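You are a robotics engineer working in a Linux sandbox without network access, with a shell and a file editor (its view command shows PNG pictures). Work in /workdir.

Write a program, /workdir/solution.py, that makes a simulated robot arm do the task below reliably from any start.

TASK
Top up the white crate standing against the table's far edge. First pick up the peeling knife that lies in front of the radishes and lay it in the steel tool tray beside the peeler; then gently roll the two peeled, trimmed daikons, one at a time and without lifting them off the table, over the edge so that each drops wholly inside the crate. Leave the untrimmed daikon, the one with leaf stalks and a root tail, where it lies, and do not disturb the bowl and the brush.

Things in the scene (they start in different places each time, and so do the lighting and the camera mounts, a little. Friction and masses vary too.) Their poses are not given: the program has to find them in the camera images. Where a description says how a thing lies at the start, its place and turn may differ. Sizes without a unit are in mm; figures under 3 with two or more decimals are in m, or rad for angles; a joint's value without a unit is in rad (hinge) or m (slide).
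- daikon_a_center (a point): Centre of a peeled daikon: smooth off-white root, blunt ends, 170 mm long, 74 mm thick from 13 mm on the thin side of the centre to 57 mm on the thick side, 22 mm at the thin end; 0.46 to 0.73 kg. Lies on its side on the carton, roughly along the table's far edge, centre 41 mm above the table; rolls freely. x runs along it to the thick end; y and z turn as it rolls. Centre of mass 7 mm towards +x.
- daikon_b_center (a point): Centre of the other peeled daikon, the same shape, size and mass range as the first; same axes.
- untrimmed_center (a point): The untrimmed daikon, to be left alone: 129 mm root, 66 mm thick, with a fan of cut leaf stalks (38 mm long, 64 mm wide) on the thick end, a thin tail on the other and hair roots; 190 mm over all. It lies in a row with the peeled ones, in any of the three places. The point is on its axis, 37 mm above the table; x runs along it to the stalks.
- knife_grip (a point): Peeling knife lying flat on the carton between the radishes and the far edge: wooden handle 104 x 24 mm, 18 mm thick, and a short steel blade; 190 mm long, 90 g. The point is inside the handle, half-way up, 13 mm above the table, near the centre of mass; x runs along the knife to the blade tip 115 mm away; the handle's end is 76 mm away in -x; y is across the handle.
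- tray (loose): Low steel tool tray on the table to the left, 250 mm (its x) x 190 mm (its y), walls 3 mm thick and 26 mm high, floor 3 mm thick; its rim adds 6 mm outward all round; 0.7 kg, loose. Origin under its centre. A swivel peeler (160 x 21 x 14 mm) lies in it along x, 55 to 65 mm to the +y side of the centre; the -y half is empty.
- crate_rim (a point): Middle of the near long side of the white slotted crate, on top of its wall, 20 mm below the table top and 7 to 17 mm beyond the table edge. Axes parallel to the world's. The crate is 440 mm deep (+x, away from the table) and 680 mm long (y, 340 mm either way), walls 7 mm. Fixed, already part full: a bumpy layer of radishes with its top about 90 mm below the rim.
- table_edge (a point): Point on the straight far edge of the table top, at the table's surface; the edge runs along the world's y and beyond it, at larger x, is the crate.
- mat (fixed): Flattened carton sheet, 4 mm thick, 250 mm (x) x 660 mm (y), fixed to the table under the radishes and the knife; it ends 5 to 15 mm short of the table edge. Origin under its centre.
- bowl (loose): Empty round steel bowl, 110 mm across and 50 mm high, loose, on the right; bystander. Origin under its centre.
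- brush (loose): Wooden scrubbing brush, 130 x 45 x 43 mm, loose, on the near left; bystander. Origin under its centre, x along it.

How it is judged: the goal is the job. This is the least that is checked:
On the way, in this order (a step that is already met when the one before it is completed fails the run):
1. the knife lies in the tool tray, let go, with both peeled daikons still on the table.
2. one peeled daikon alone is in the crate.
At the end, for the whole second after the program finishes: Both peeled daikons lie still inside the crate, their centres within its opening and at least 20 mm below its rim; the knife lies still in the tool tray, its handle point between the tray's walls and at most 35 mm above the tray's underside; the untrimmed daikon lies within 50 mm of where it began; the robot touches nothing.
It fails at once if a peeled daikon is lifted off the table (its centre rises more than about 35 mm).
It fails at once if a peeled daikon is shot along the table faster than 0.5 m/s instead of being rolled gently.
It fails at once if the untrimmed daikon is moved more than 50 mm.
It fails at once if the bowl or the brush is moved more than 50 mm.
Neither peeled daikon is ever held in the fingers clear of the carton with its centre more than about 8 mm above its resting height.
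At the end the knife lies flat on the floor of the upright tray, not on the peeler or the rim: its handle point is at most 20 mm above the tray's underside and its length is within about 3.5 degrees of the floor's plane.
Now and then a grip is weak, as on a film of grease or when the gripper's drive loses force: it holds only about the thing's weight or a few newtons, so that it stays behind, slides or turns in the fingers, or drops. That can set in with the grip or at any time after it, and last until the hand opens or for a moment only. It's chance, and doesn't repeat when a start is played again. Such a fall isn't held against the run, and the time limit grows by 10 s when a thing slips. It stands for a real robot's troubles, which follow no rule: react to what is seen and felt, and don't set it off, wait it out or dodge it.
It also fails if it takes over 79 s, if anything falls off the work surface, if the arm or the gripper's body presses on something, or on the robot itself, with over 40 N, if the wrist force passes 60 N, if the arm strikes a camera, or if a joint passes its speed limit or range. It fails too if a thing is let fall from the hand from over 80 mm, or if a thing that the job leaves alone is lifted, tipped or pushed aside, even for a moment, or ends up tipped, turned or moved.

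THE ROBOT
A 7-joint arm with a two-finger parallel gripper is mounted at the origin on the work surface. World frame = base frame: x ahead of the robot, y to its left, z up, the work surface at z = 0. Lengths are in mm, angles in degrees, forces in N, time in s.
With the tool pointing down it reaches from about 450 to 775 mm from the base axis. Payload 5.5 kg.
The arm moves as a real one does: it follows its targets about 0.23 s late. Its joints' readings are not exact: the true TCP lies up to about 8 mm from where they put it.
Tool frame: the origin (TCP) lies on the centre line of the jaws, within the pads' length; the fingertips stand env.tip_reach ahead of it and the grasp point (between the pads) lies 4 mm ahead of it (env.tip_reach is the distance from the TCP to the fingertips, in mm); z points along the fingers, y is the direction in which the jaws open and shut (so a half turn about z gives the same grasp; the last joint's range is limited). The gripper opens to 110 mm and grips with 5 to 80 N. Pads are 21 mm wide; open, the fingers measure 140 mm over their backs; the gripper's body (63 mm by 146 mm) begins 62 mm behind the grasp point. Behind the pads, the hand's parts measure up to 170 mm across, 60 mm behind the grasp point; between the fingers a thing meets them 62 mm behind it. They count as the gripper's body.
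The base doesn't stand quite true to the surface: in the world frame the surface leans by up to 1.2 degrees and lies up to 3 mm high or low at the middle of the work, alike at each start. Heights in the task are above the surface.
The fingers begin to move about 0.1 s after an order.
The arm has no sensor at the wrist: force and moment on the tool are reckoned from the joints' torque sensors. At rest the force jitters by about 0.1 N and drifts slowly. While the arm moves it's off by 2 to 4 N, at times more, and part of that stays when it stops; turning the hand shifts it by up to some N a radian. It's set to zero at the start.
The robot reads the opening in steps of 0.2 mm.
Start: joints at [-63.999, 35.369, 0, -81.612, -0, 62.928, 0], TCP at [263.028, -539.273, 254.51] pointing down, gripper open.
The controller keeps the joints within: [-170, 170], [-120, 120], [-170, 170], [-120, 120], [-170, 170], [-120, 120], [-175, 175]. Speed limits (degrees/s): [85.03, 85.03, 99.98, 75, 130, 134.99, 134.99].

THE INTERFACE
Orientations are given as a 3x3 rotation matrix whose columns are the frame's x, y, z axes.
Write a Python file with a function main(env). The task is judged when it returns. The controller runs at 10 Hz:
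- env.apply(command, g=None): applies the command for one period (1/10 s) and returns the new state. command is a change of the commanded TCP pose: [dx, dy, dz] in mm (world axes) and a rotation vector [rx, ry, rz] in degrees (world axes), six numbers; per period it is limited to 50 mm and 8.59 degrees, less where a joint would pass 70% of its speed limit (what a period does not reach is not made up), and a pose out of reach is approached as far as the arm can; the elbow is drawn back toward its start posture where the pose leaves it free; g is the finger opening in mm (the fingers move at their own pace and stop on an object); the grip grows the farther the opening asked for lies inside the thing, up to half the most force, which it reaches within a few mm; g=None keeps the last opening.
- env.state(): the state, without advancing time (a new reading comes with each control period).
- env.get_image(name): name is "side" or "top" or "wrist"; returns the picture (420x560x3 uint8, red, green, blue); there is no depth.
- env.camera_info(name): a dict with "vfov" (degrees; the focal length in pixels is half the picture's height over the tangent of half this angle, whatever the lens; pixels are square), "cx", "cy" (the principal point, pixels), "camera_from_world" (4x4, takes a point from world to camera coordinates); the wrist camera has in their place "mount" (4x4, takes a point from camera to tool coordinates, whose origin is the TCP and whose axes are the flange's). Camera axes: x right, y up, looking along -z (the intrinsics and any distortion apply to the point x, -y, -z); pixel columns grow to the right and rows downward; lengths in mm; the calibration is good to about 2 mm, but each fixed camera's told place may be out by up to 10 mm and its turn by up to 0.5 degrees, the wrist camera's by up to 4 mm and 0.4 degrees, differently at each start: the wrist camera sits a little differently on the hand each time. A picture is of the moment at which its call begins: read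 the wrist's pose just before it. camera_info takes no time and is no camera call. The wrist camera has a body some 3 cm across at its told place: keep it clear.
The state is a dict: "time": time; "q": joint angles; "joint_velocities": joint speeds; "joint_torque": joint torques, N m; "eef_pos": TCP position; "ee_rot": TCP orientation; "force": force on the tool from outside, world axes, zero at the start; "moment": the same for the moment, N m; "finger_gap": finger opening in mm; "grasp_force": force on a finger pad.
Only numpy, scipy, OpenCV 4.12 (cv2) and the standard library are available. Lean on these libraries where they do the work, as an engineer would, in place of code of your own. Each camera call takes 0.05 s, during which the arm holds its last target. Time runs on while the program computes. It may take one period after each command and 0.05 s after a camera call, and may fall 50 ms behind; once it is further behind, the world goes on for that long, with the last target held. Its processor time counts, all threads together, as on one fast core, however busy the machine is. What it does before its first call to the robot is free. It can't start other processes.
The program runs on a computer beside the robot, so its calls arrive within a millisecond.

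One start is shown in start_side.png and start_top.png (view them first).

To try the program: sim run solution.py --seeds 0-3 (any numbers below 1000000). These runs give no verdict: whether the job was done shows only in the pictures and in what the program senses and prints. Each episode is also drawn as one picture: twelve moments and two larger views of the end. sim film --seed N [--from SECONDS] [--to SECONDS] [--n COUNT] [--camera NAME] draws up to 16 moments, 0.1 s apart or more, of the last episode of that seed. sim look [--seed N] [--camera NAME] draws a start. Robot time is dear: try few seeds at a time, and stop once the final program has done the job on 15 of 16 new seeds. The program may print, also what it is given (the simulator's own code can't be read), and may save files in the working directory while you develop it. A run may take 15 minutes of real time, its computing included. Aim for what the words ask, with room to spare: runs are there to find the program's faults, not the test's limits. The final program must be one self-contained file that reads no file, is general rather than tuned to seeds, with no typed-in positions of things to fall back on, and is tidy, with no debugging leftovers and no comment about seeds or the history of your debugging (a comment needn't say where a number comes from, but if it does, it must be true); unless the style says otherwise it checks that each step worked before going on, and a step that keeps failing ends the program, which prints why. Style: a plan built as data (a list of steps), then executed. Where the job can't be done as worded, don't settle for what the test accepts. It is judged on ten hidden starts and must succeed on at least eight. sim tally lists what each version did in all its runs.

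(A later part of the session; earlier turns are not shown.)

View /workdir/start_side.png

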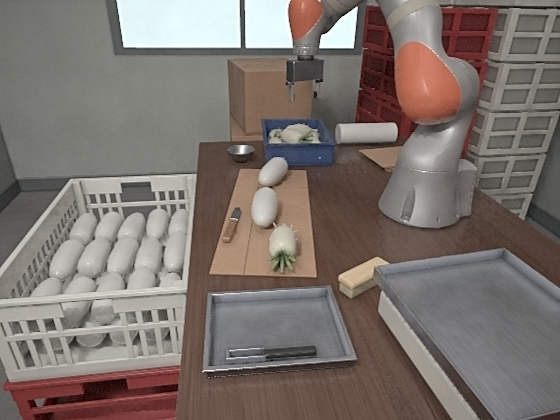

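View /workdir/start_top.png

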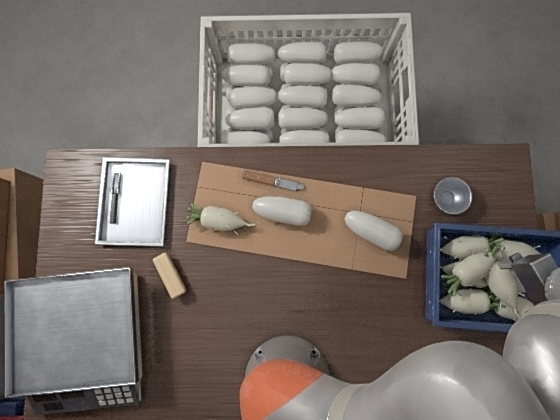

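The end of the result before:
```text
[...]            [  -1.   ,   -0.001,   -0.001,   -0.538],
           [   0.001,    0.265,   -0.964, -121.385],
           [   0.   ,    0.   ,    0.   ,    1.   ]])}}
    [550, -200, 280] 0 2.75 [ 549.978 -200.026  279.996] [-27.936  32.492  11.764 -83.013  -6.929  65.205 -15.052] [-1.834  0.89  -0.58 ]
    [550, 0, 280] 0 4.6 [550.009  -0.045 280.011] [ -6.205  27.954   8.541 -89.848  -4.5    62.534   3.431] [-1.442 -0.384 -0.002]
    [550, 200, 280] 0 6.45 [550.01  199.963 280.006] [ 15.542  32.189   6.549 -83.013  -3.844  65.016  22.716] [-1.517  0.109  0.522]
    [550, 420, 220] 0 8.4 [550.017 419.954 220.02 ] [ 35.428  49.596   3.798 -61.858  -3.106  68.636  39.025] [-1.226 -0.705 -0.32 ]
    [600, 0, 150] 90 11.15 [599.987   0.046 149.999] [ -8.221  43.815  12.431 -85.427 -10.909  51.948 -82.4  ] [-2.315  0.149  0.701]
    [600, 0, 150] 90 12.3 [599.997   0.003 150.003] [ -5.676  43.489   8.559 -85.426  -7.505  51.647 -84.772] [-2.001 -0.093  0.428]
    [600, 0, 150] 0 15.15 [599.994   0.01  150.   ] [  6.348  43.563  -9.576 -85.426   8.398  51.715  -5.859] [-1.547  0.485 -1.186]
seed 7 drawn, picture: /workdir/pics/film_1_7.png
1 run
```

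```bash
cd /workdir; python3 -c "
import cv2,numpy as np,pickle
info,shots,log=pickle.load(open('data/probe.pkl','rb'))
I=[s[1]['wrist'] for s in shots[1:]]+[shots[2][1]['top'],shots[5][1]['side']]
cv2.imwrite('m.png',np.vstack([np.hstack(I[k:k+3]) for k in range(0,9,3)])[...,::-1])
np.set_printoptions(precision=2,suppress=True,linewidth=150)
for s in log[24:44]: print(s['time'],s['eef_pos'],s['force'])
for s in log[-40:]: print(s['time'],s['finger_gap'],s['grasp_force'],s['force'],s['moment'])
"
```

View /workdir/m.png

```text
2.65 [ 549.93 -200.08  279.99] [-1.9   0.93 -0.7 ]
2.75 [ 549.98 -200.03  280.  ] [-1.83  0.89 -0.58]
3.0 [ 550.   -199.73  280.  ] [-1.6  -1.27 -0.54]
3.1 [ 550.03 -192.72  279.96] [-1.66 -1.43 -1.13]
3.2 [ 550.28 -177.31  280.  ] [-0.96 -0.65  0.35]
3.3 [ 550.49 -157.82  280.03] [-0.78  0.11  0.89]
3.4 [ 550.61 -136.66  280.05] [-1.61 -0.76  0.35]
3.5 [ 550.67 -114.86  280.05] [-1.14 -0.87  0.52]
3.6 [550.71 -92.77 280.05] [-2.79  0.25  0.38]
3.7 [550.71 -70.67 280.03] [-1.97 -1.13 -0.98]
3.8 [550.77 -48.49 280.08] [-0.65 -1.33 -1.41]
3.9 [550.69 -26.57 280.03] [-1.53  2.67  0.54]
4.0 [550.44 -11.35 280.04] [-0.89  2.56 -0.06]
4.1 [550.19  -4.51 280.01] [-1.41  1.56  0.24]
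4.2 [550.08  -1.75 280.02] [-1.64 -0.08  0.13]
4.3 [550.03  -0.68 280.  ] [-1.89 -0.44  0.05]
4.4 [550.02  -0.26 280.01] [-1.63 -0.48 -0.16]
4.5 [550.01  -0.1  280.  ] [-1.51 -0.33 -0.1 ]
4.6 [550.01  -0.05 280.01] [-1.44 -0.38 -0.  ]
4.85 [550.02   0.27 280.01] [-1.31 -2.07  0.05]
10.75 110.53200000000001 0.0 [-2.82 -0.87  0.19] [-0.1   0.31 -0.15]
10.85 110.53200000000001 0.0 [-2.59 -0.26  0.47] [-0.05  0.26 -0.15]
10.95 110.53200000000001 0.0 [-2.42 -0.03  0.58] [-0.03  0.24 -0.13]
11.05 110.53200000000001 0.0 [-2.27  0.15  0.4 ] [ 0.02  0.24 -0.12]
11.15 110.53200000000001 0.0 [-2.32  0.15  0.7 ] [-0.01  0.25 -0.13]
11.5 84.56000000000002 0.0 [-2.13 -0.03  0.43] [-0.02  0.22 -0.12]
11.6 63.11800000000001 0.0 [-2.11 -0.2   0.46] [-0.01  0.21 -0.11]
11.7 60.400000000000006 0.0 [-2.03 -0.08  0.47] [-0.02  0.22 -0.11]
11.8 60.098000000000006 0.0 [-2.03 -0.23  0.52] [-0.02  0.22 -0.11]
11.9 59.94700000000001 0.0 [-2.12  0.14  0.42] [-0.01  0.21 -0.12]
12.0 59.94700000000001 0.0 [-2.09  0.    0.46] [-0.02  0.22 -0.11]
12.1 59.94700000000001 0.0 [-2.08 -0.15  0.3 ] [-0.02  0.21 -0.12]
12.2 59.94700000000001 0.0 [-2.06 -0.09  0.26] [-0.01  0.22 -0.12]
12.3 59.94700000000001 0.0 [-2.   -0.09  0.43] [-0.01  0.2  -0.11]
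12.65 33.97500000000001 0.0 [-1.95  0.14  0.57] [-0.01  0.19 -0.1 ]
12.75 5.285000000000001 0.0 [-1.81  0.67  0.68] [ 0.05  0.16 -0.05]
12.85 0.6040000000000001 0.0 [-1.66  0.54 -0.46] [ 0.09  0.18 -0.07]
12.95 0.45300000000000007 0.0 [-2.8   0.7   0.29] [ 0.04  0.3  -0.14]
13.05 0.45300000000000007 0.0 [-2.91  0.86  0.4 ] [ 0.07  0.3  -0.17]
13.15 0.45300000000000007 0.0 [-2.81  0.54  0.48] [ 0.04  0.3  -0.16]
13.25 0.45300000000000007 0.0 [-2.24  0.45 -0.02] [ 0.06  0.25 -0.14]
13.35 0.45300000000000007 0.0 [-2.63  0.59  0.43] [ 0.04  0.28 -0.17]
13.45 0.45300000000000007 0.0 [-2.4   0.56  1.14] [ 0.01  0.25 -0.16]
13.55 0.45300000000000007 0.0 [-2.12  0.48  0.2 ] [ 0.07  0.23 -0.13]
13.65 0.45300000000000007 0.0 [-2.71  0.59  0.81] [ 0.04  0.3  -0.18]
13.75 0.45300000000000007 0.0 [-2.8   0.82 -0.05] [ 0.07  0.31 -0.2 ]
13.85 0.45300000000000007 0.0 [-1.9   0.88  0.34] [ 0.09  0.23 -0.15]
13.95 0.45300000000000007 0.0 [-2.46  0.55 -0.64] [ 0.12  0.25 -0.15]
14.05 0.45300000000000007 0.0 [-0.98  1.   -0.88] [ 0.18  0.1  -0.09]
14.15 0.45300000000000007 0.0 [-2.15 -0.05 -0.4 ] [ 0.02  0.2  -0.12]
14.25 0.45300000000000007 0.0 [-2.77  0.37  0.56] [ 0.02  0.35 -0.2 ]
14.35 0.45300000000000007 0.0 [-1.77  0.25  0.12] [ 0.05  0.22 -0.11]
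14.45 0.45300000000000007 0.0 [-1.26  0.62 -0.89] [ 0.11  0.1  -0.09]
14.55 0.45300000000000007 0.0 [-1.54  0.81 -0.17] [ 0.12  0.15 -0.14]
14.65 0.45300000000000007 0.0 [-2.2   1.05 -1.01] [ 0.18  0.19 -0.15]
14.75 0.45300000000000007 0.0 [-1.77  0.87 -1.02] [ 0.15  0.14 -0.11]
14.85 0.45300000000000007 0.0 [-1.8   0.35 -0.92] [ 0.08  0.16 -0.1 ]
14.95 0.45300000000000007 0.0 [-1.52  0.31 -1.2 ] [ 0.09  0.14 -0.08]
15.05 0.45300000000000007 0.0 [-1.64  0.29 -1.07] [ 0.1   0.14 -0.07]
15.15 0.45300000000000007 0.0 [-1.55  0.49 -1.19] [ 0.1   0.12 -0.09]
```

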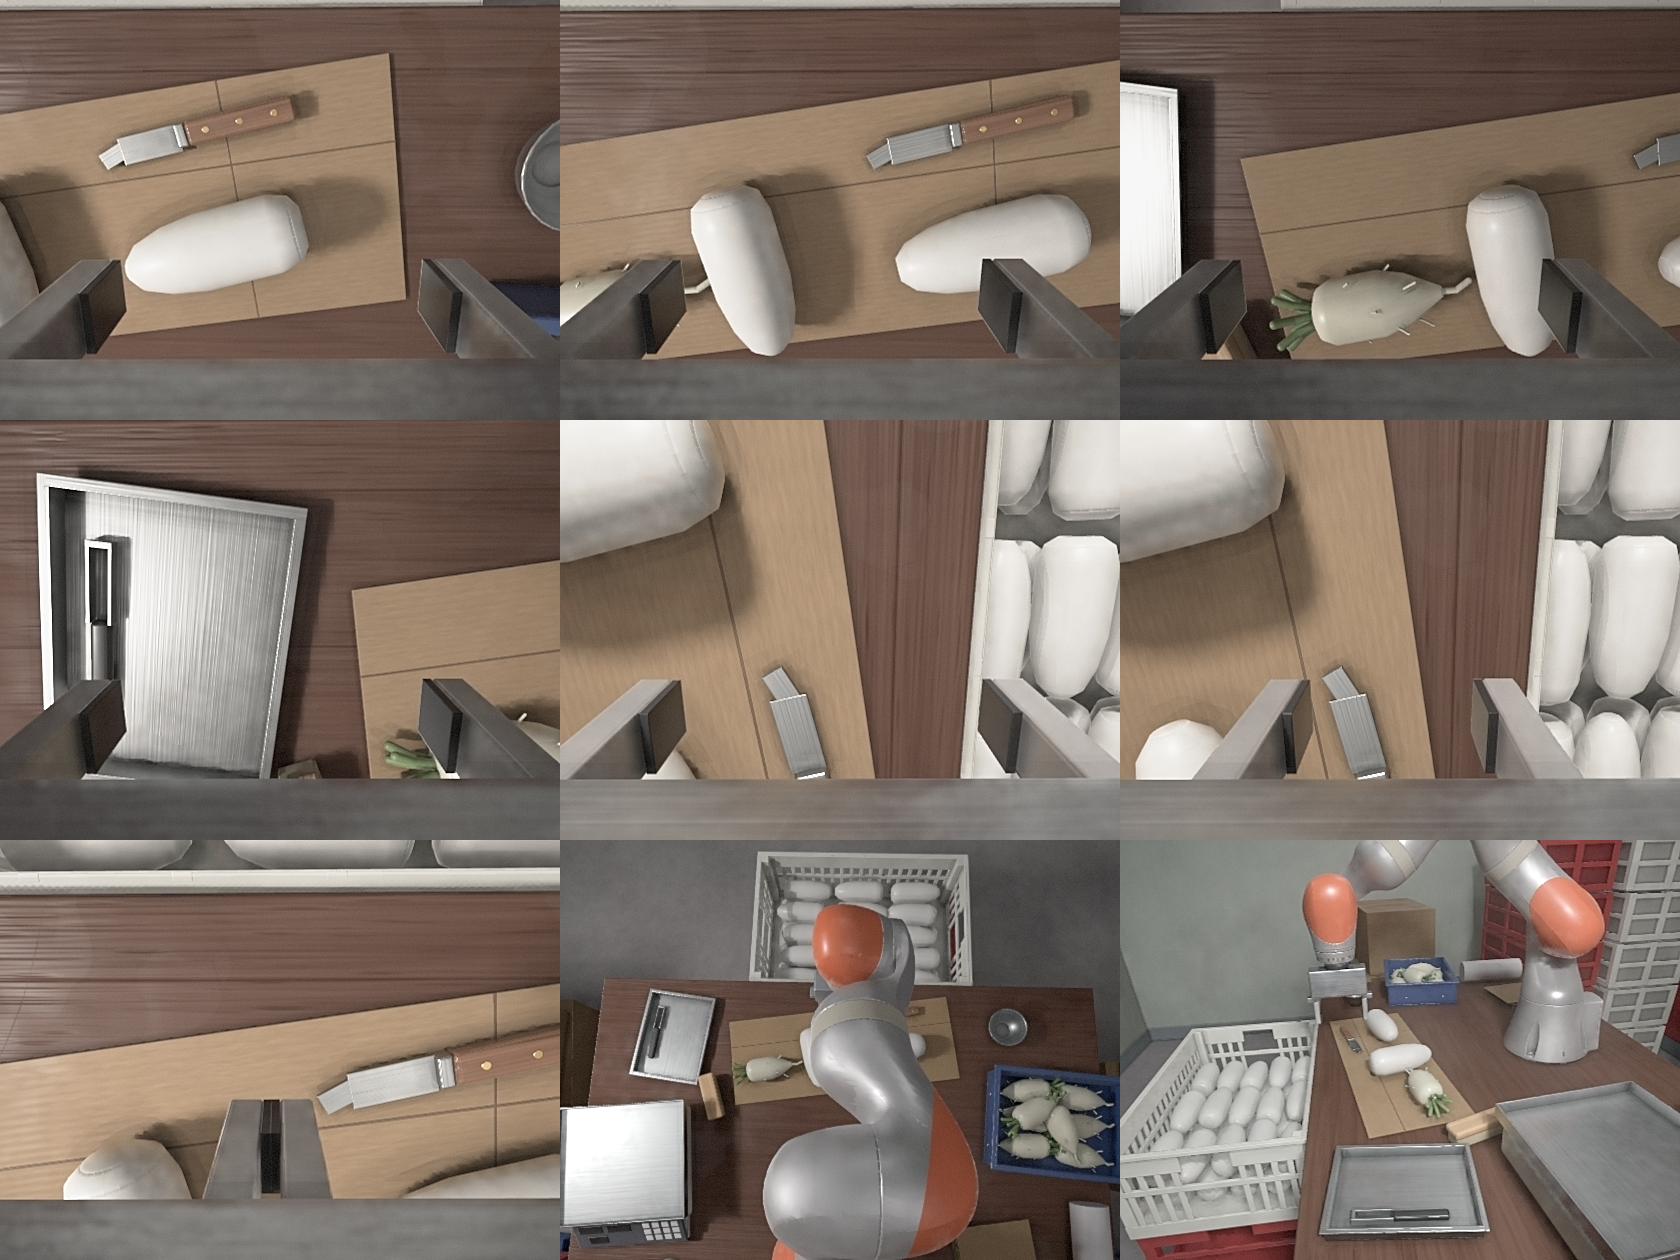

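```bash
cd /workdir; cat > ortho.py <<'E'
import cv2,numpy as np,pickle
info,shots,log=pickle.load(open('data/probe.pkl','rb'))
def P(n,s):
    i=info[n]; f=210/np.tan(np.radians(i['vfov']/2)); K=np.array([[f,0,i['cx']],[0,f,i['cy']],[0,0,1]])
    if n=='wrist':
        T=np.eye(4);T[:3,:3]=s['ee_rot'];T[:3,3]=s['eef_pos']; C=np.linalg.inv(T@i['mount'])
    else: C=i['camera_from_world']
    return K@np.diag([1,-1,-1])@C[:3]
def ortho(im,P,z):
    A=np.array([[0,-1,850],[-1,0,750],[0,0,z],[0,0,1.]])
    o=cv2.warpPerspective(im,P@A,(1400,650),flags=cv2.WARP_INVERSE_MAP|cv2.INTER_LINEAR)
    for x in range(200,851,100): cv2.line(o,(0,850-x),(1400,850-x),(0,255,255),1); cv2.putText(o,str(x),(0,850-x),0,.5,(0,255,255))
    for y in range(-600,751,100): cv2.line(o,(750-y,0),(750-y,650),(0,255,255),1); cv2.putText(o,str(y),(750-y,12),0,.5,(0,255,255))
    return o
a=ortho(shots[0][1]['top'],P('top',0),4)
b=ortho(shots[2][1]['wrist'],P('wrist',shots[2][0]),4)
c=ortho(shots[0][1]['side'],P('side',0),4)
cv2.imwrite('m.png',np.vstack([a,b,c])[...,::-1])
for n in('top','side'):print(np.linalg.inv(info[n]['camera_from_world'])[:3,3])
E
python3 ortho.py
```

View /workdir/m.png

```text
[ 258.6482387    14.30731221 1176.79627066]
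[ 570.52006403 1030.59285537  540.53805868]
```

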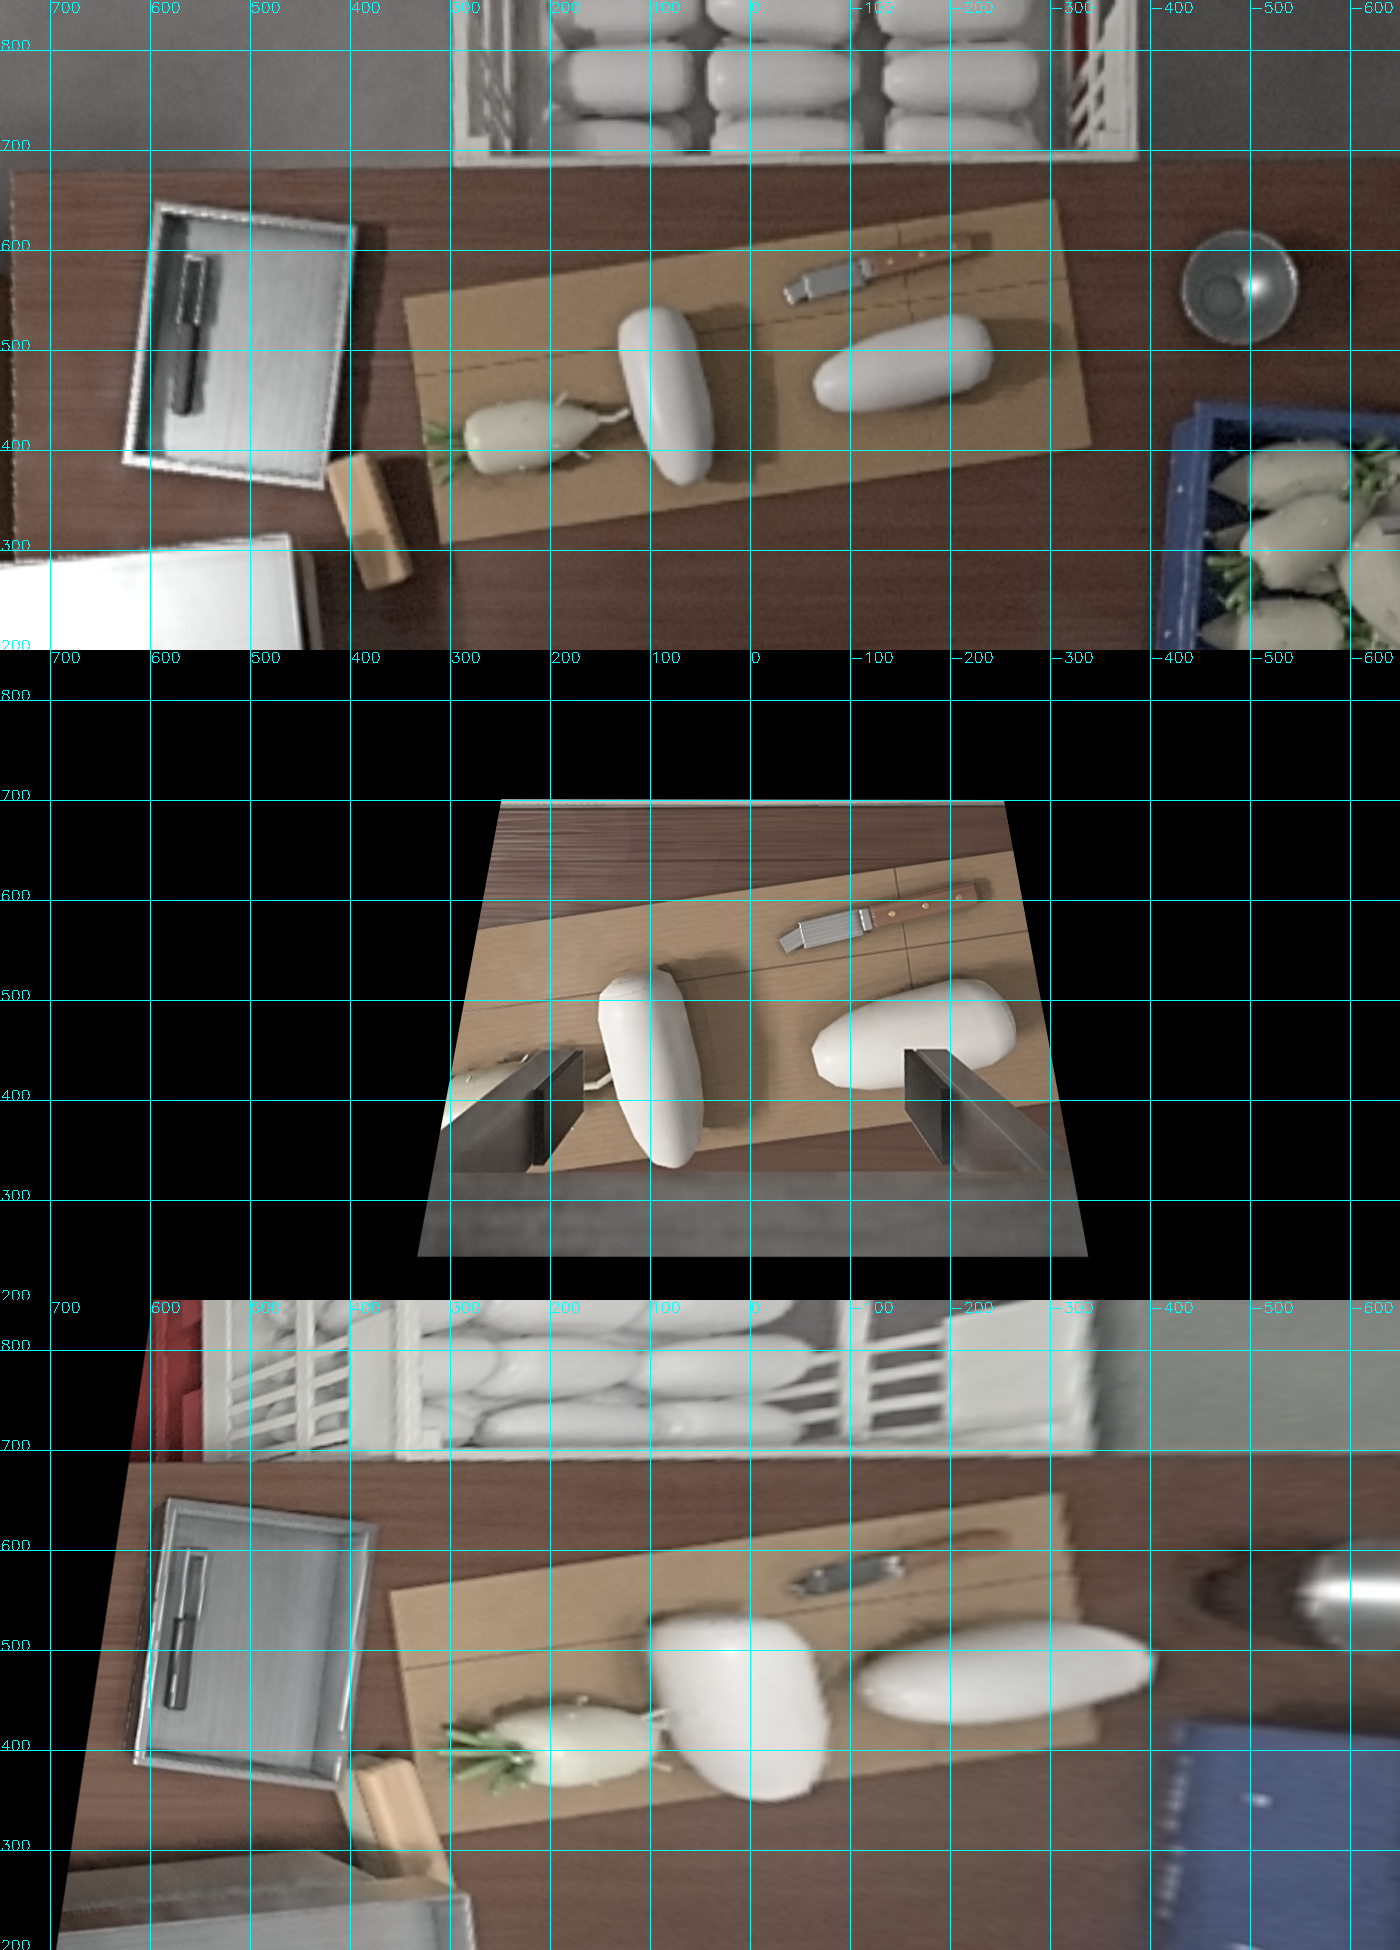

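```bash
cd /workdir; cat > col.py <<'E'
import cv2,numpy as np,pickle
info,shots,log=pickle.load(open('data/probe.pkl','rb'))
rows=[]
ims=[cv2.imread(f'looks/top_{i}.png')[100:310,40:500,::-1] for i in (17,25,9,6,14,10)]+[cv2.resize(shots[k][1]['wrist'],(460,345)) for k in (2,4)]
for im in ims:
    L=np.log(cv2.GaussianBlur(im.astype(np.float32),(0,0),.7)+4)
    a=L[...,0]-L[...,1]; b=L[...,1]-L[...,2]
    f=lambda x:cv2.applyColorMap(np.clip((x+.1)/.7*255,0,255).astype(np.uint8),cv2.COLORMAP_TURBO)
    rows.append(np.hstack([im[...,::-1],f(a),f(b),f((a+b)*.75)]))
rows.append(cv2.resize(cv2.applyColorMap(np.arange(256,dtype=np.uint8)[None],cv2.COLORMAP_TURBO),(1840,20)))
cv2.imwrite('m.png',np.vstack(rows))
E
python3 col.py
```

View /workdir/m.png

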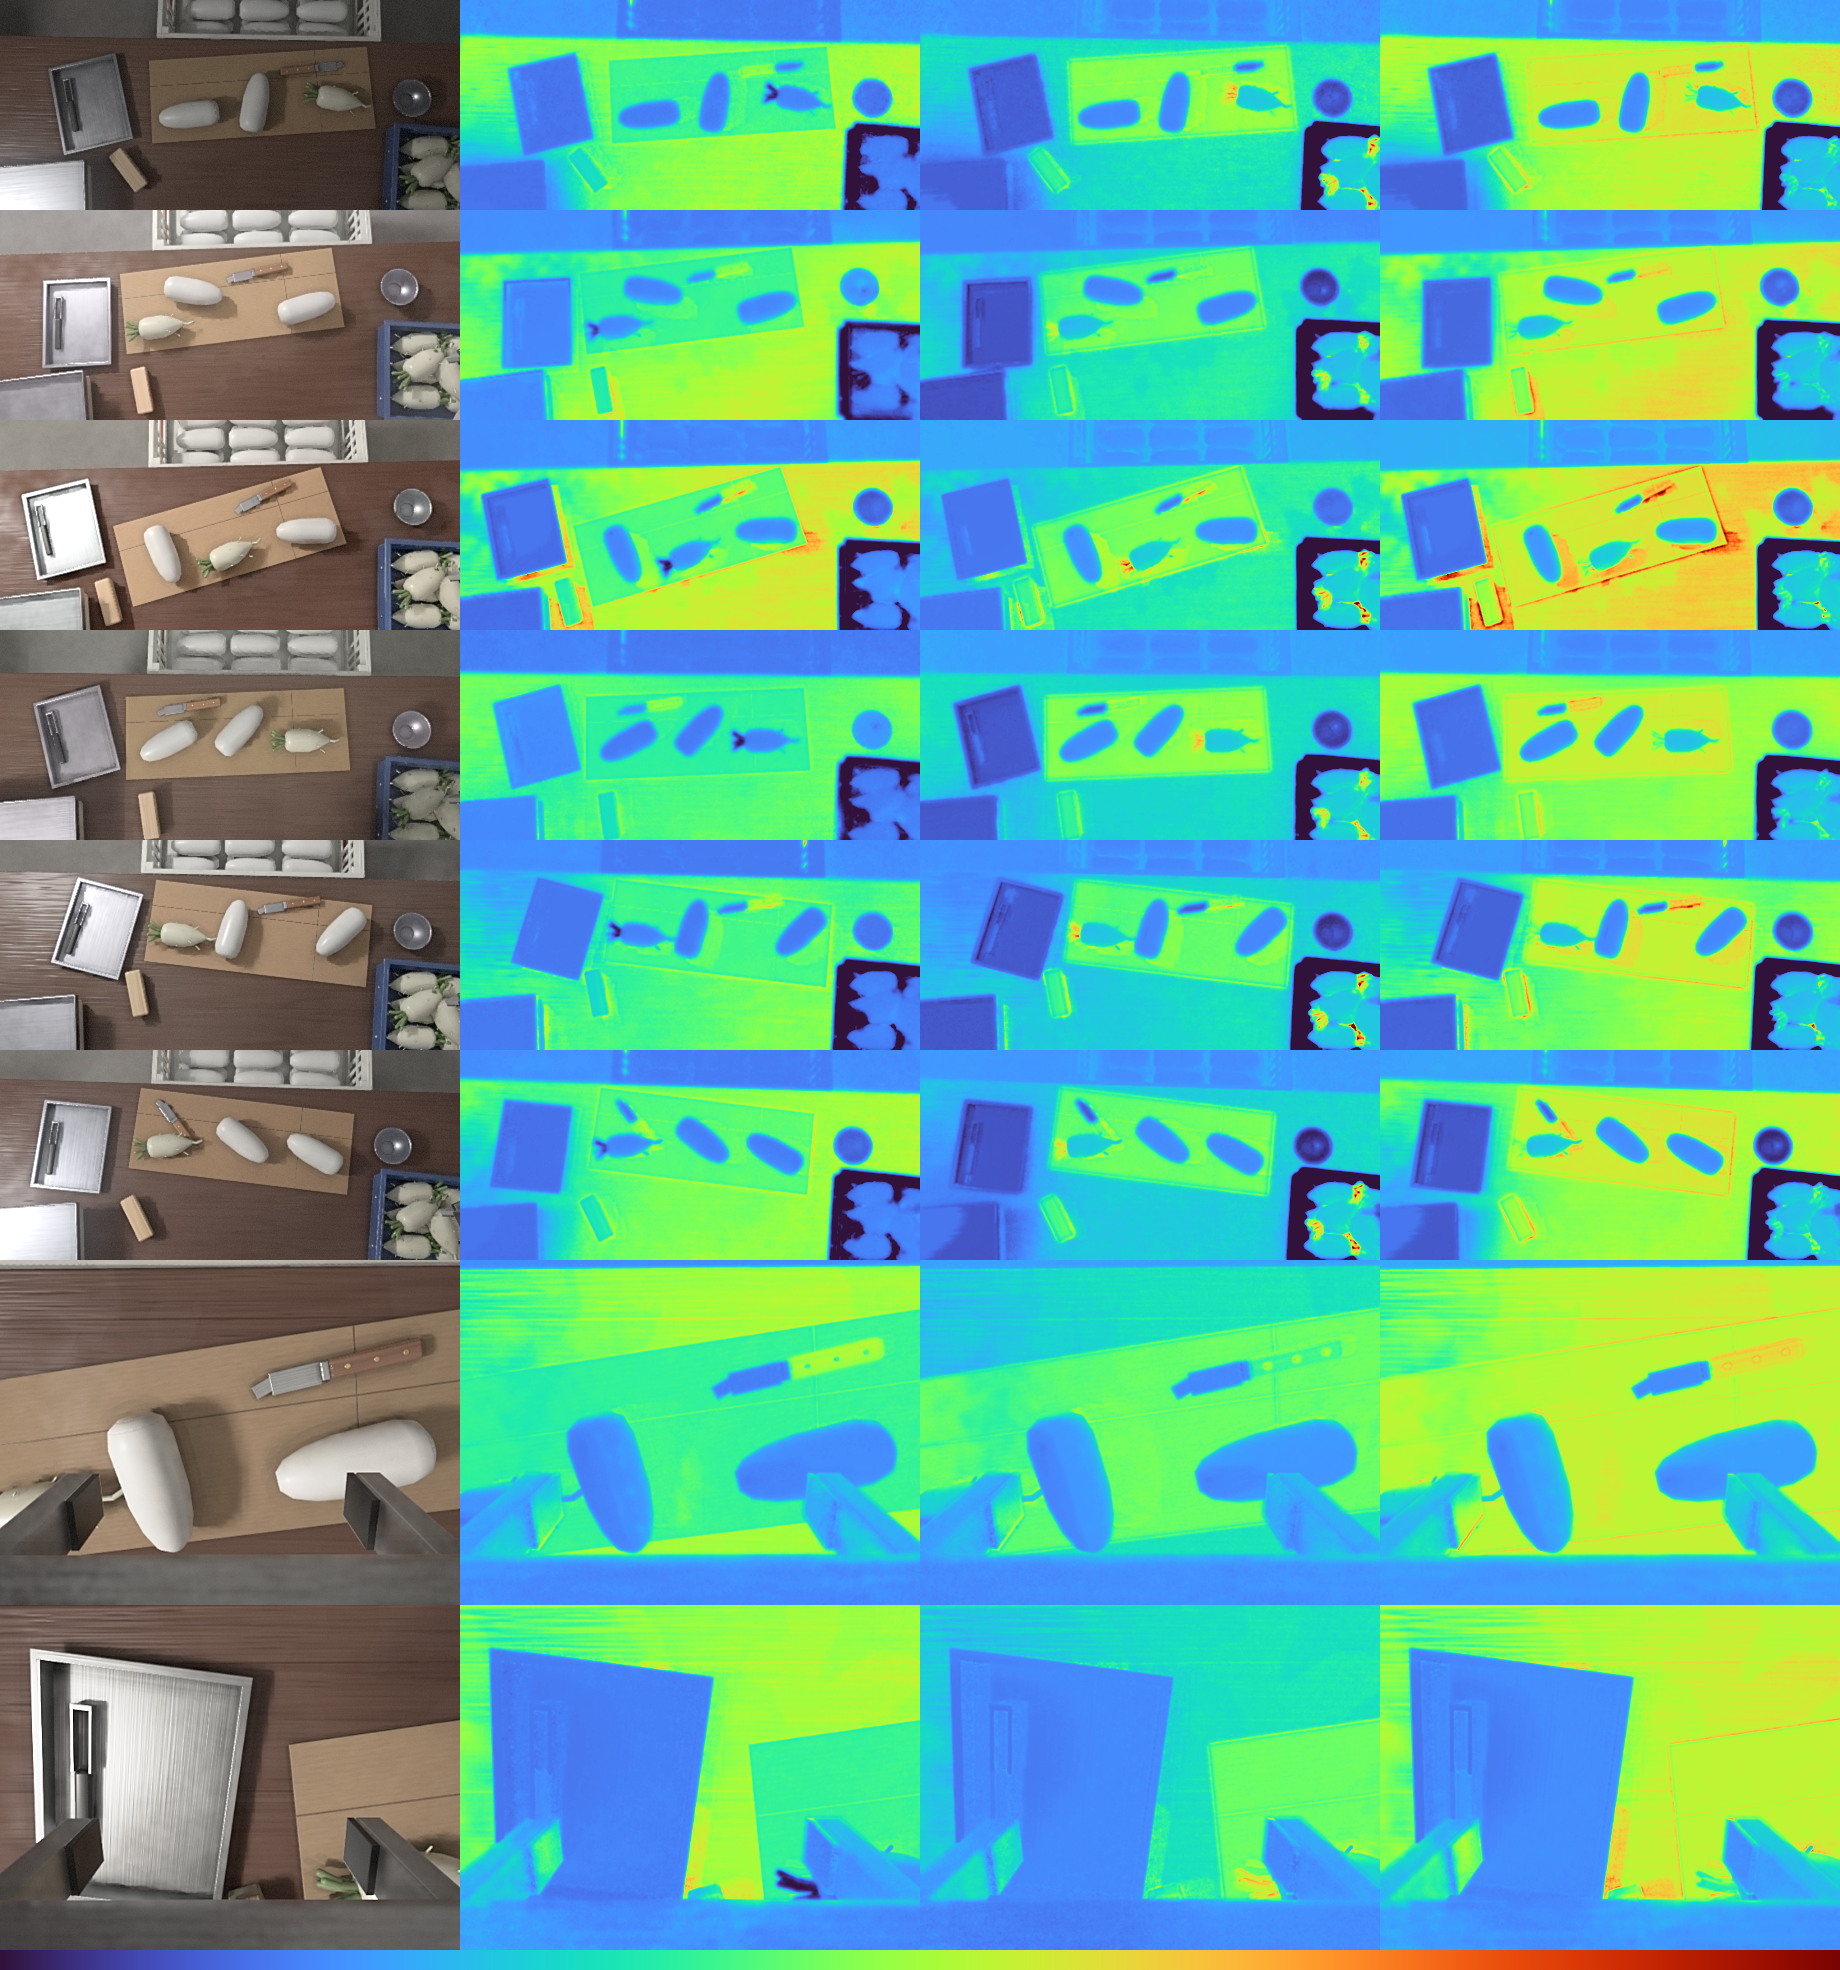

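```bash
cd /workdir; cat > shape.py <<'E'
exec(open('ortho.py').read().split("a=ortho")[0])
def patch(k,c,th,z,w=260,h=130,sc=4):
    c_,s_=np.cos(np.radians(th))/sc,np.sin(np.radians(th))/sc
    A=np.array([[c_,s_,0],[s_,-c_,0],[0,0,z],[0,0,1.]]); A[:2,2]=np.array(c)-A[:2,:2]@[w*sc/2,h*sc/2]
    o=cv2.warpPerspective(shots[k][1]['wrist'],P('wrist',shots[k][0])@A,(w*sc,h*sc),flags=cv2.WARP_INVERSE_MAP|cv2.INTER_CUBIC)
    for x in range(-120,121,20): cv2.line(o,(int((x+w/2)*sc),0),(int((x+w/2)*sc),h*sc),(0,160,160),1); cv2.putText(o,str(x),(int((x+w/2)*sc),12),0,.4,(0,255,255))
    for y in range(-60,61,20): cv2.line(o,(0,int((y+h/2)*sc)),(w*sc,int((y+h/2)*sc)),(0,160,160),1)
    return o
L=np.vstack([patch(1,(482,-150),-78,41),patch(1,(592,-150),103,18),patch(3,(420,230),95,37)])
R=np.vstack([cv2.resize(shots[k][1]['wrist'][160:],None,fx=2,fy=2,interpolation=cv2.INTER_CUBIC) for k in (5,6,7)])
cv2.imwrite('m.png',np.hstack([L,R])[...,::-1])
Pw=P('wrist',dict(ee_rot=np.eye(3),eef_pos=np.zeros(3)))
for p in [(-10.5,55.2,17),(-10.5,-55.2,17),(10.5,55.2,17),(-10.5,30,17),(-10.5,-30,17),(-10.5,15,17),(-10.5,-15,17),(-31.5,0,-58)]:
    u=Pw@np.r_[p,1]; print(p,u[:2]/u[2], (u[:2]/u[2]-[0,160])*2+[1040,0])
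E
python3 shape.py
```

View /workdir/m.png

```text
(-10.5, 55.2, 17) [126.77120681 255.53018231] [1293.54241363  191.06036462]
(-10.5, -55.2, 17) [425.94649967 255.33844032] [1891.89299934  190.67688063]
(10.5, 55.2, 17) [132.26829815 306.6408408 ] [1304.5365963  293.2816816]
(-10.5, 30, 17) [195.01359204 255.48644564] [1430.02718409  190.97289128]
(-10.5, -30, 17) [357.6088365  255.38223805] [1755.21767299  190.7644761 ]
(-10.5, 15, 17) [235.64742796 255.46040334] [1511.29485592  190.92080668]
(-10.5, -15, 17) [316.94504651 255.40829955] [1673.89009301  190.81659909]
(-31.5, 0, -58) [274.72157469 306.82944111] [1589.44314938  293.65888223]
```

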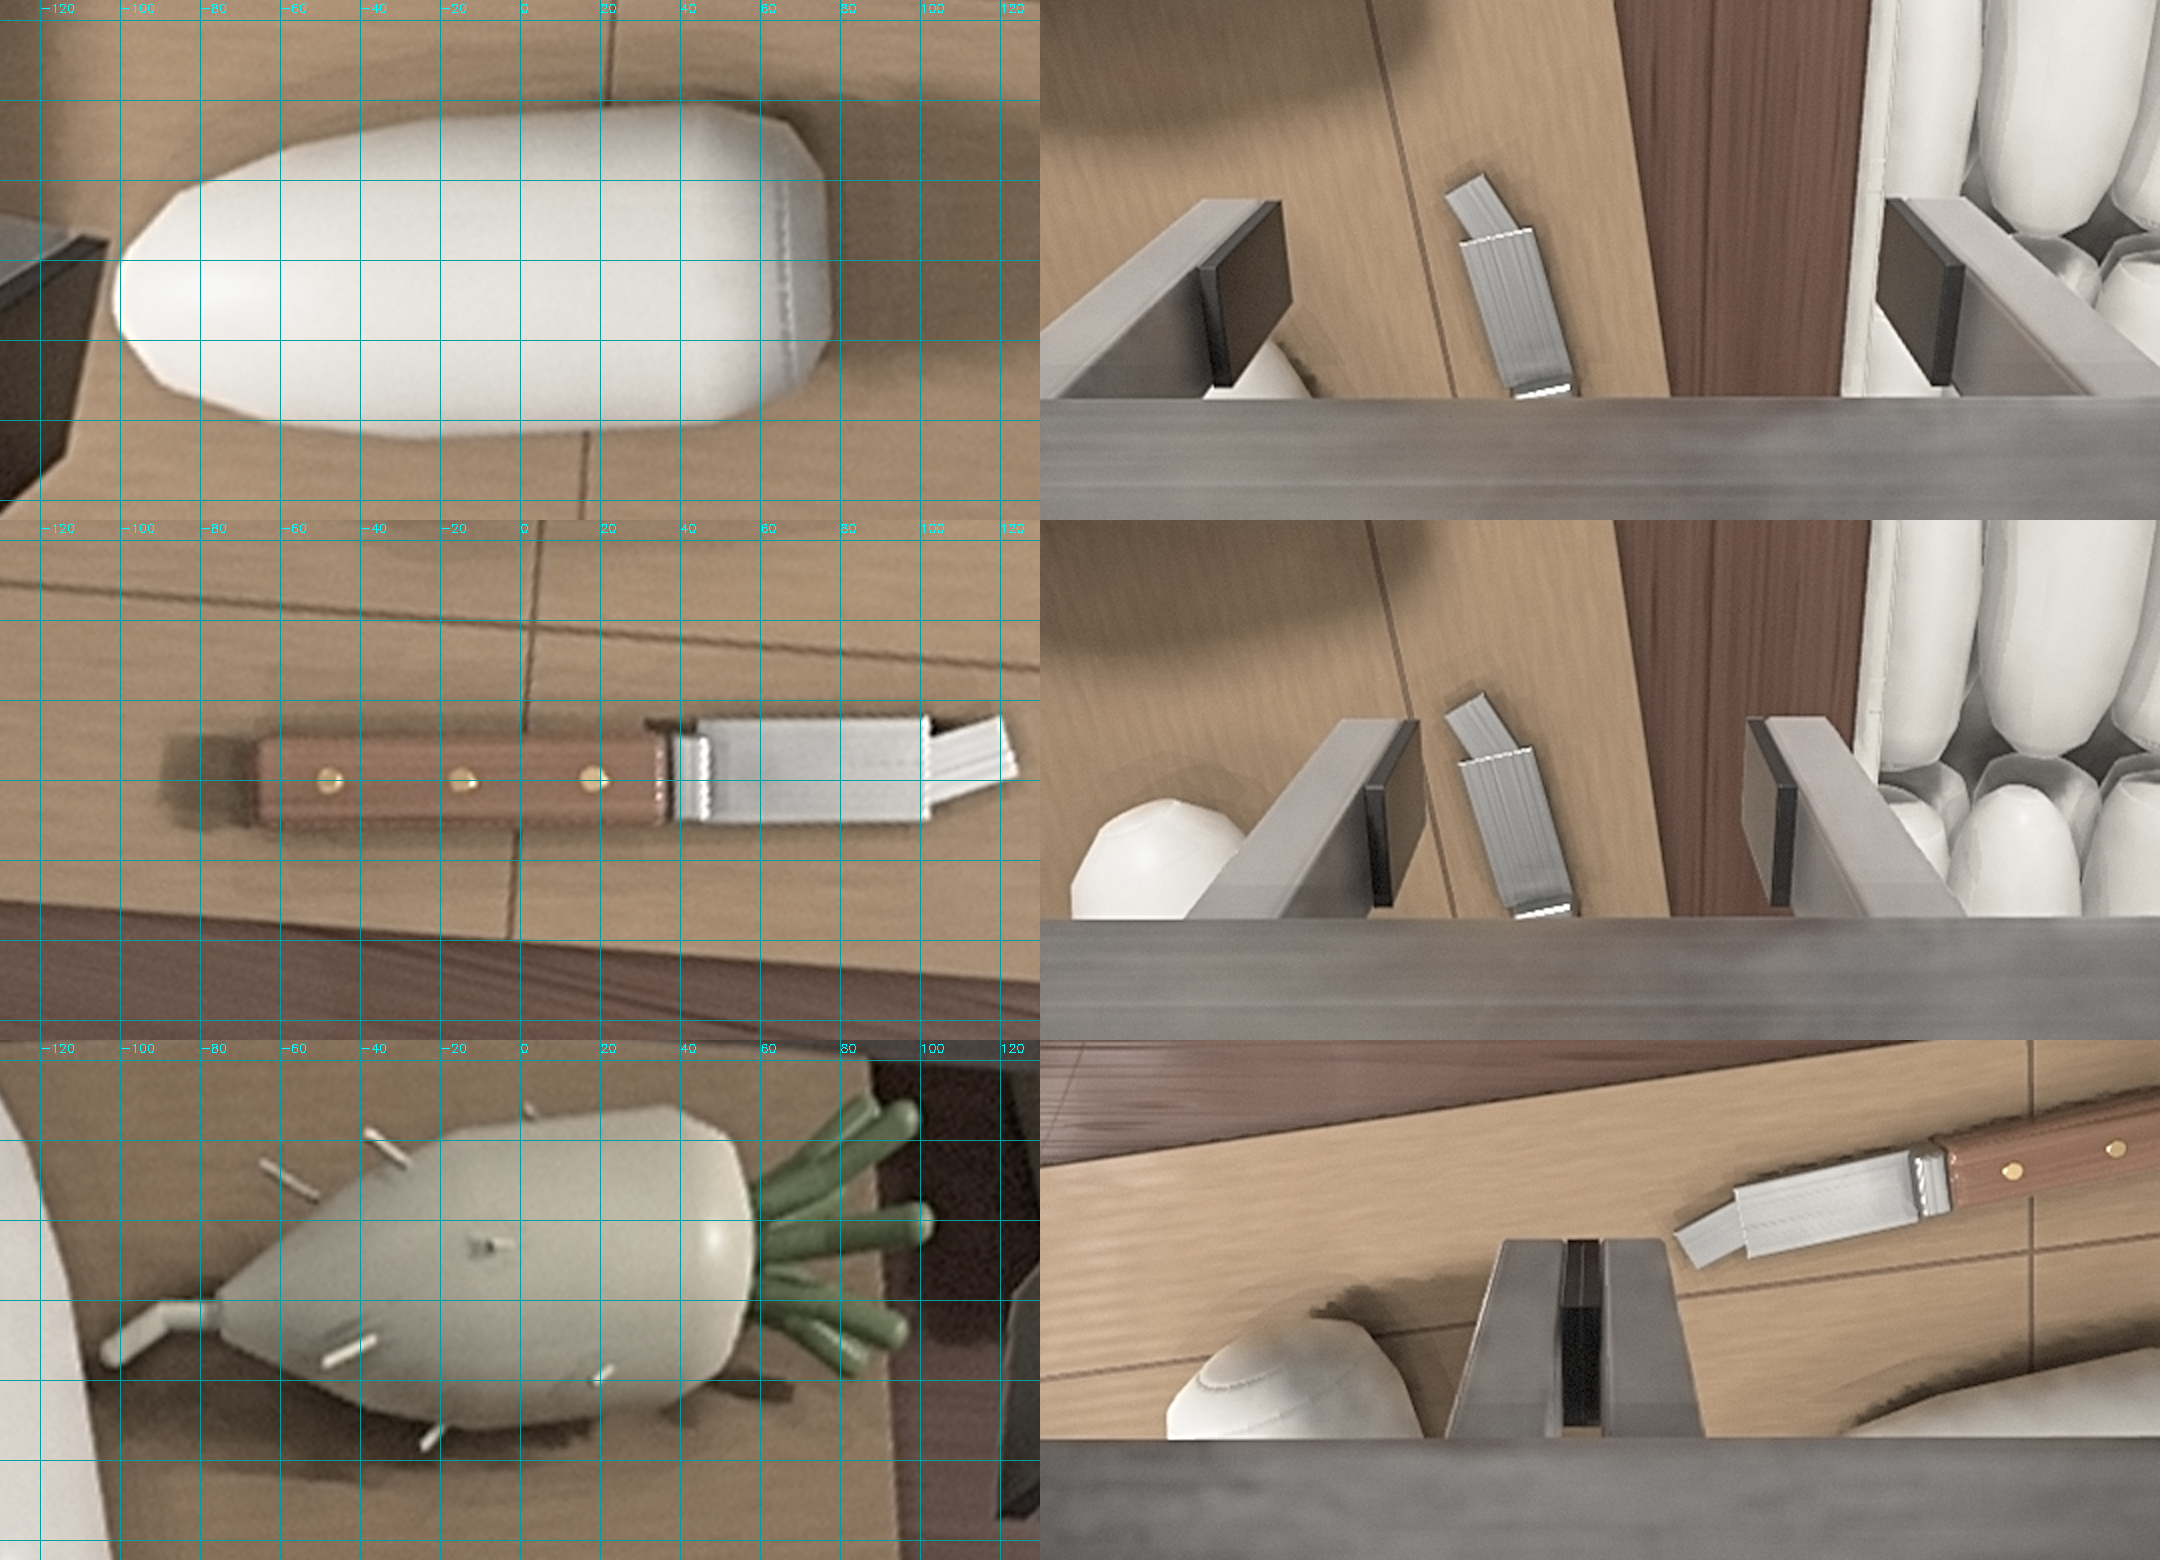

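```bash
cd /workdir; cat > part1.py <<'E'
"""Lay the knife in the tool tray, then roll the two peeled daikons into the crate.

The top camera gives the layout, the wrist camera the exact place of whatever is
handled next, and a touch on the knife's handle the height of the table.
Lengths are in mm, angles in degrees; a pose on the table is (x, y, heading).
"""
import cv2
import numpy as np
from scipy.spatial.transform import Rotation

cv2.setNumThreads(1)

# Things: heights above the table, outlines in each thing's own frame.
CARTON_Z = 4
DAIKON_Z = 41
DAIKON_RADIUS = 37
DAIKON_PROFILE = np.array([(-86, 11), (-70, 24), (-47, 33), (-13, 37), (57, 37), (76, 31), (86, 19)])
UNTRIMMED_PROFILE = np.array([(-70, 6), (-40, 22), (-10, 33), (42, 33), (58, 20)])
HANDLE_THICKNESS = 18
TRAY_FLOOR_Z, TRAY_RIM_Z = 3, 26
CRATE_RIM_Z, CRATE_LENGTH = -20, 680


def box(x0, x1, half_width):
    return np.array([(x0, -half_width), (x1, -half_width), (x1, half_width), (x0, half_width)], float)


def lathe(profile):
    return np.vstack([profile, profile[::-1] * (1, -1)]).astype(float)


DAIKON, UNTRIMMED = lathe(DAIKON_PROFILE), lathe(UNTRIMMED_PROFILE)
STALKS = lathe(np.array([(62, 8), (92, 26)]))
HANDLE, BLADE = box(-76, 28, 12), box(31, 108, 12)
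TRAY = box(-131, 131, 101)
BRUSH = box(-65, 65, 22.5)
CARTON = box(-125, 125, 330)


class Failure(Exception):
    """A step did not work; the message says why."""


# ---------------------------------------------------------------- geometry

def wrap(angle, period=360):
    return (angle + period / 2) % period - period / 2


def unit(heading):
    return np.stack([np.cos(np.radians(heading)), np.sin(np.radians(heading))], -1)


def place(points, pose):
    """Points of a thing's own frame in the world, for one pose or an array of poses."""
    pose, points = np.asarray(pose, float)[..., None, :], np.atleast_2d(points)
    along, across = unit(pose[..., 2]), unit(pose[..., 2] + 90)
    return pose[..., :2] + points[:, :1] * along + points[:, 1:] * across


class Grid:
    """A raster of a horizontal plane; columns follow x and rows follow y."""

    def __init__(self, low, high, cell):
        self.low, self.cell = np.asarray(low, float), cell
        self.size = tuple(int(n) for n in np.round((np.asarray(high) - self.low) / cell) + 1)

    @classmethod
    def around(cls, centre, reach, cell):
        return cls(np.asarray(centre[:2]) - reach, np.asarray(centre[:2]) + reach, cell)

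    def points(self):
        return self.low + self.cell * np.dstack(np.meshgrid(*map(np.arange, self.size)))

    def fill(self, outline, pose, margin=0):
        corners = np.round((place(outline, pose) - self.low) / self.cell * 16).astype(np.int32)
        mask = cv2.fillPoly(np.zeros(self.size[::-1], np.uint8), [corners], 1, shift=4)
        return self.distance_to(mask) <= margin if margin else mask > 0

    def distance_to(self, mask):
        return self.cell * cv2.distanceTransform((mask == 0).astype(np.uint8), cv2.DIST_L2, 5)

    def sample(self, raster, points):
        index = np.clip(np.round((points - self.low) / self.cell).astype(int), 0, np.array(self.size) - 1)
        return raster[index[..., 1], index[..., 0]]


# ---------------------------------------------------------------- vision

def ramp(value, level, width):
    return np.clip((value - level) / width, -1, 1)


class View:
    """One picture as colour evidence (+1 yes, -1 no, 0 unseen) that can be laid on a plane.

    Logarithms of colour ratios are used, which shadows and brightness barely change.
    """

    def __init__(self, image, info, camera_from_world):
        focal = image.shape[0] / 2 / np.tan(np.radians(info["vfov"] / 2))
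        intrinsics = np.array([[focal, 0, -info["cx"]], [0, -focal, -info["cy"]], [0, 0, -1]])
        self.projection = intrinsics @ camera_from_world[:3]
        self.image = image
        r, g, b = cv2.split(np.log(cv2.GaussianBlur(image.astype(np.float32), (0, 0), 0.7) + 4))
        red, yellow, warm = r - g, g - b, r - b
        self.seen = np.ones_like(r)
        self.colours = {
            "pale": -ramp(warm, 0.25, 0.08),
            "grey": -ramp(warm, 0.14, 0.06),
            "green": ramp(yellow - red, 0.2, 0.08),
            "tan": np.minimum(ramp(yellow, 0.19, 0.04), ramp(red, 0.12, 0.04)),
            "red": 8 * np.clip(red, 0.1, 0.45),
            "warm": 4 * np.clip(warm, 0.2, 0.7),
        }

    def pixels(self, points):
        projected = np.c_[points, np.ones(len(points))] @ self.projection.T
        return projected[:, :2] / projected[:, 2:]

    def lay(self, raster, grid, z):
        plane = np.array([[grid.cell, 0, grid.low[0]], [0, grid.cell, grid.low[1]], [0, 0, z], [0, 0, 1]])
        return cv2.warpPerspective(raster, self.projection @ plane, grid.size,
                                   flags=cv2.WARP_INVERSE_MAP | cv2.INTER_LINEAR)

    def colour(self, name, grid, z):
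        return self.lay(self.colours[name] * self.seen, grid, z)


class Pattern:
    """A thing's look: parts (outline, colour, weight) that stand out from a band around them."""

    def __init__(self, parts, band=10):
        self.parts, self.band = parts, band
        self.reach = max(np.linalg.norm(outline, axis=1).max() for outline, _, _ in parts) + band

    def match(self, view, grid, z, headings, allowed=None):
        """The best pose with its origin in the grid, and its score: about 1 for a clear sighting."""
        pad = np.ceil(self.reach / grid.cell) * grid.cell
        wide = Grid(grid.low - pad, grid.low + (np.array(grid.size) - 1) * grid.cell + pad, grid.cell)
        stamp = Grid.around((0, 0), pad, grid.cell)
        seen = view.lay(view.seen, wide, z)
        layers = {colour: view.colour(colour, wide, z) for _, colour, _ in self.parts}
        whole = seen.min() > 0.99

        def mean(colour, mask):
            weights = mask.astype(np.float32) / mask.sum()
            share = 1 if whole else cv2.matchTemplate(seen, weights, cv2.TM_CCORR)
            return cv2.matchTemplate(layers[colour], weights, cv2.TM_CCORR) / np.maximum(share, 1e-3), share

        best_pose, best_score = None, -np.inf
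        for heading in headings:
            masks = [stamp.fill(outline, (0, 0, heading)) for outline, _, _ in self.parts]
            free = ~np.any(masks, axis=0)
            score = 0
            for mask, (_, colour, weight) in zip(masks, self.parts):
                inside, inside_seen = mean(colour, mask)
                outside, outside_seen = mean(colour, free & (stamp.distance_to(mask) <= self.band))
                score = score + weight * (inside - outside) / 2 * np.minimum(1, 2.5 * np.minimum(inside_seen, outside_seen))
            score = cv2.GaussianBlur(score.astype(np.float32), (0, 0), 1)
            if allowed is not None:
                score[~allowed] = -1
            _, peak, _, at = cv2.minMaxLoc(score)
            if peak > best_score:
                best_pose, best_score = np.r_[grid.low + grid.cell * np.array(at), wrap(heading)], peak
        return best_pose, best_score

    def refine(self, view, pose, z, reach=8, turn=8):
        """Search near a known pose, first coarsely and then finely."""
        pose, _ = self.match(view, Grid.around(pose, reach, 3), z, pose[2] + np.arange(-turn, turn + 1, 4))
        return self.match(view, Grid.around(pose, 5, 1.25), z, pose[2] + np.arange(-3, 4))

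    def search(self, view, grid, z, headings, allowed=None):
        return self.refine(view, self.match(view, grid, z, headings, allowed)[0], z)


DAIKON_LOOK = Pattern([(DAIKON, "pale", 0.7), (DAIKON, "grey", 0.3)])
UNTRIMMED_LOOK = Pattern([(UNTRIMMED, "pale", 0.5), (STALKS, "green", 0.7)])
KNIFE_LOOK = Pattern([(HANDLE, "red", 0.5), (HANDLE, "warm", 0.5), (BLADE, "pale", 0.6)], band=8)
TRAY_LOOK = Pattern([(TRAY, "grey", 1)], band=12)
BRUSH_LOOK = Pattern([(BRUSH, "tan", 1)], band=12)
E
cat > t1.py <<'E'
from part1 import *
import pickle,time,sys
info,shots,log=pickle.load(open('data/probe.pkl','rb'))
out=[]
for s in range(36):
    im=cv2.imread(f'looks/top_{s}.png')[...,::-1].copy(); t=time.time()
    v=View(im,info['top'],info['top']['camera_from_world'])
    g=Grid((300,-400),(690,400),5); al=np.arange(0,360,10)
    u,su=UNTRIMMED_LOOK.search(v,g,37,al)
    ok=~g.fill(UNTRIMMED,u,20)
    a,sa=DAIKON_LOOK.search(v,g,41,al,ok); ok&=~g.fill(DAIKON,a,20)
    b,sb=DAIKON_LOOK.search(v,g,41,al,ok); ok&=~g.fill(DAIKON,b,20)
    c,sc=DAIKON_LOOK.search(v,g,41,al,ok)
    k,sk=KNIFE_LOOK.search(v,Grid((350,-400),(700,400),4),18,np.arange(0,360,8))
    tr,st=TRAY_LOOK.search(v,Grid((350,300),(650,700),6),26,np.arange(-40,41,5))
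    br,sbr=BRUSH_LOOK.search(v,Grid((150,200),(450,550),5),40,np.arange(0,180,10))
    print(s,np.round([su,sa,sb,sc,sk,st,sbr],2),np.round(a),np.round(b),round(time.time()-t,2))
    im=cv2.resize(im,None,fx=2,fy=2)
    for o,p,z in [(UNTRIMMED,u,37),(STALKS,u,37),(DAIKON,a,41),(DAIKON,b,41),(HANDLE,k,18),(BLADE,k,18),(TRAY,tr,26),(BRUSH,br,40)]:
        q=place(o,p); cv2.polylines(im,[np.int32(v.pixels(np.c_[q,np.full(len(q),z)])*2+.5)],True,(0,255,255))
    out.append(im[270:650,120:900,::-1])
for j in range(2): cv2.imwrite(f'm{j}.png',np.vstack([np.hstack(out[k:k+3]) for k in range(18*j,18*j+18,3)]))
E
python3 t1.py
```

View /workdir/m0.png

```text
Traceback (most recent call last):
  File "/workdir/t1.py", line 9, in <module>
    u,su=UNTRIMMED_LOOK.search(v,g,37,al)
         ~~~~~~~~~~~~~~~~~~~~~^^^^^^^^^^^
  File "/workdir/part1.py", line 174, in search
    return self.refine(view, self.match(view, grid, z, headings, allowed)[0], z)
                             ~~~~~~~~~~^^^^^^^^^^^^^^^^^^^^^^^^^^^^^^^^^^
  File "/workdir/part1.py", line 157, in match
    inside, inside_seen = mean(colour, mask)
                          ~~~~^^^^^^^^^^^^^^
  File "/workdir/part1.py", line 149, in mean
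    return cv2.matchTemplate(layers[colour], weights, cv2.TM_CCORR) / np.maximum(share, 1e-3), share
           ~~~~~~~~~~~~~~~~~^^^^^^^^^^^^^^^^^^^^^^^^^^^^^^^^^^^^^^^
cv2.error: OpenCV(4.12.0) /io/opencv/modules/imgproc/src/templmatch.cpp:1168: error: (-215:Assertion failed) (depth == CV_8U || depth == CV_32F) && type == _templ.type() && _img.dims() <= 2 in function 'matchTemplate'
```

```text
The path /workdir/m0.png does not exist. Please provide a valid path.
```

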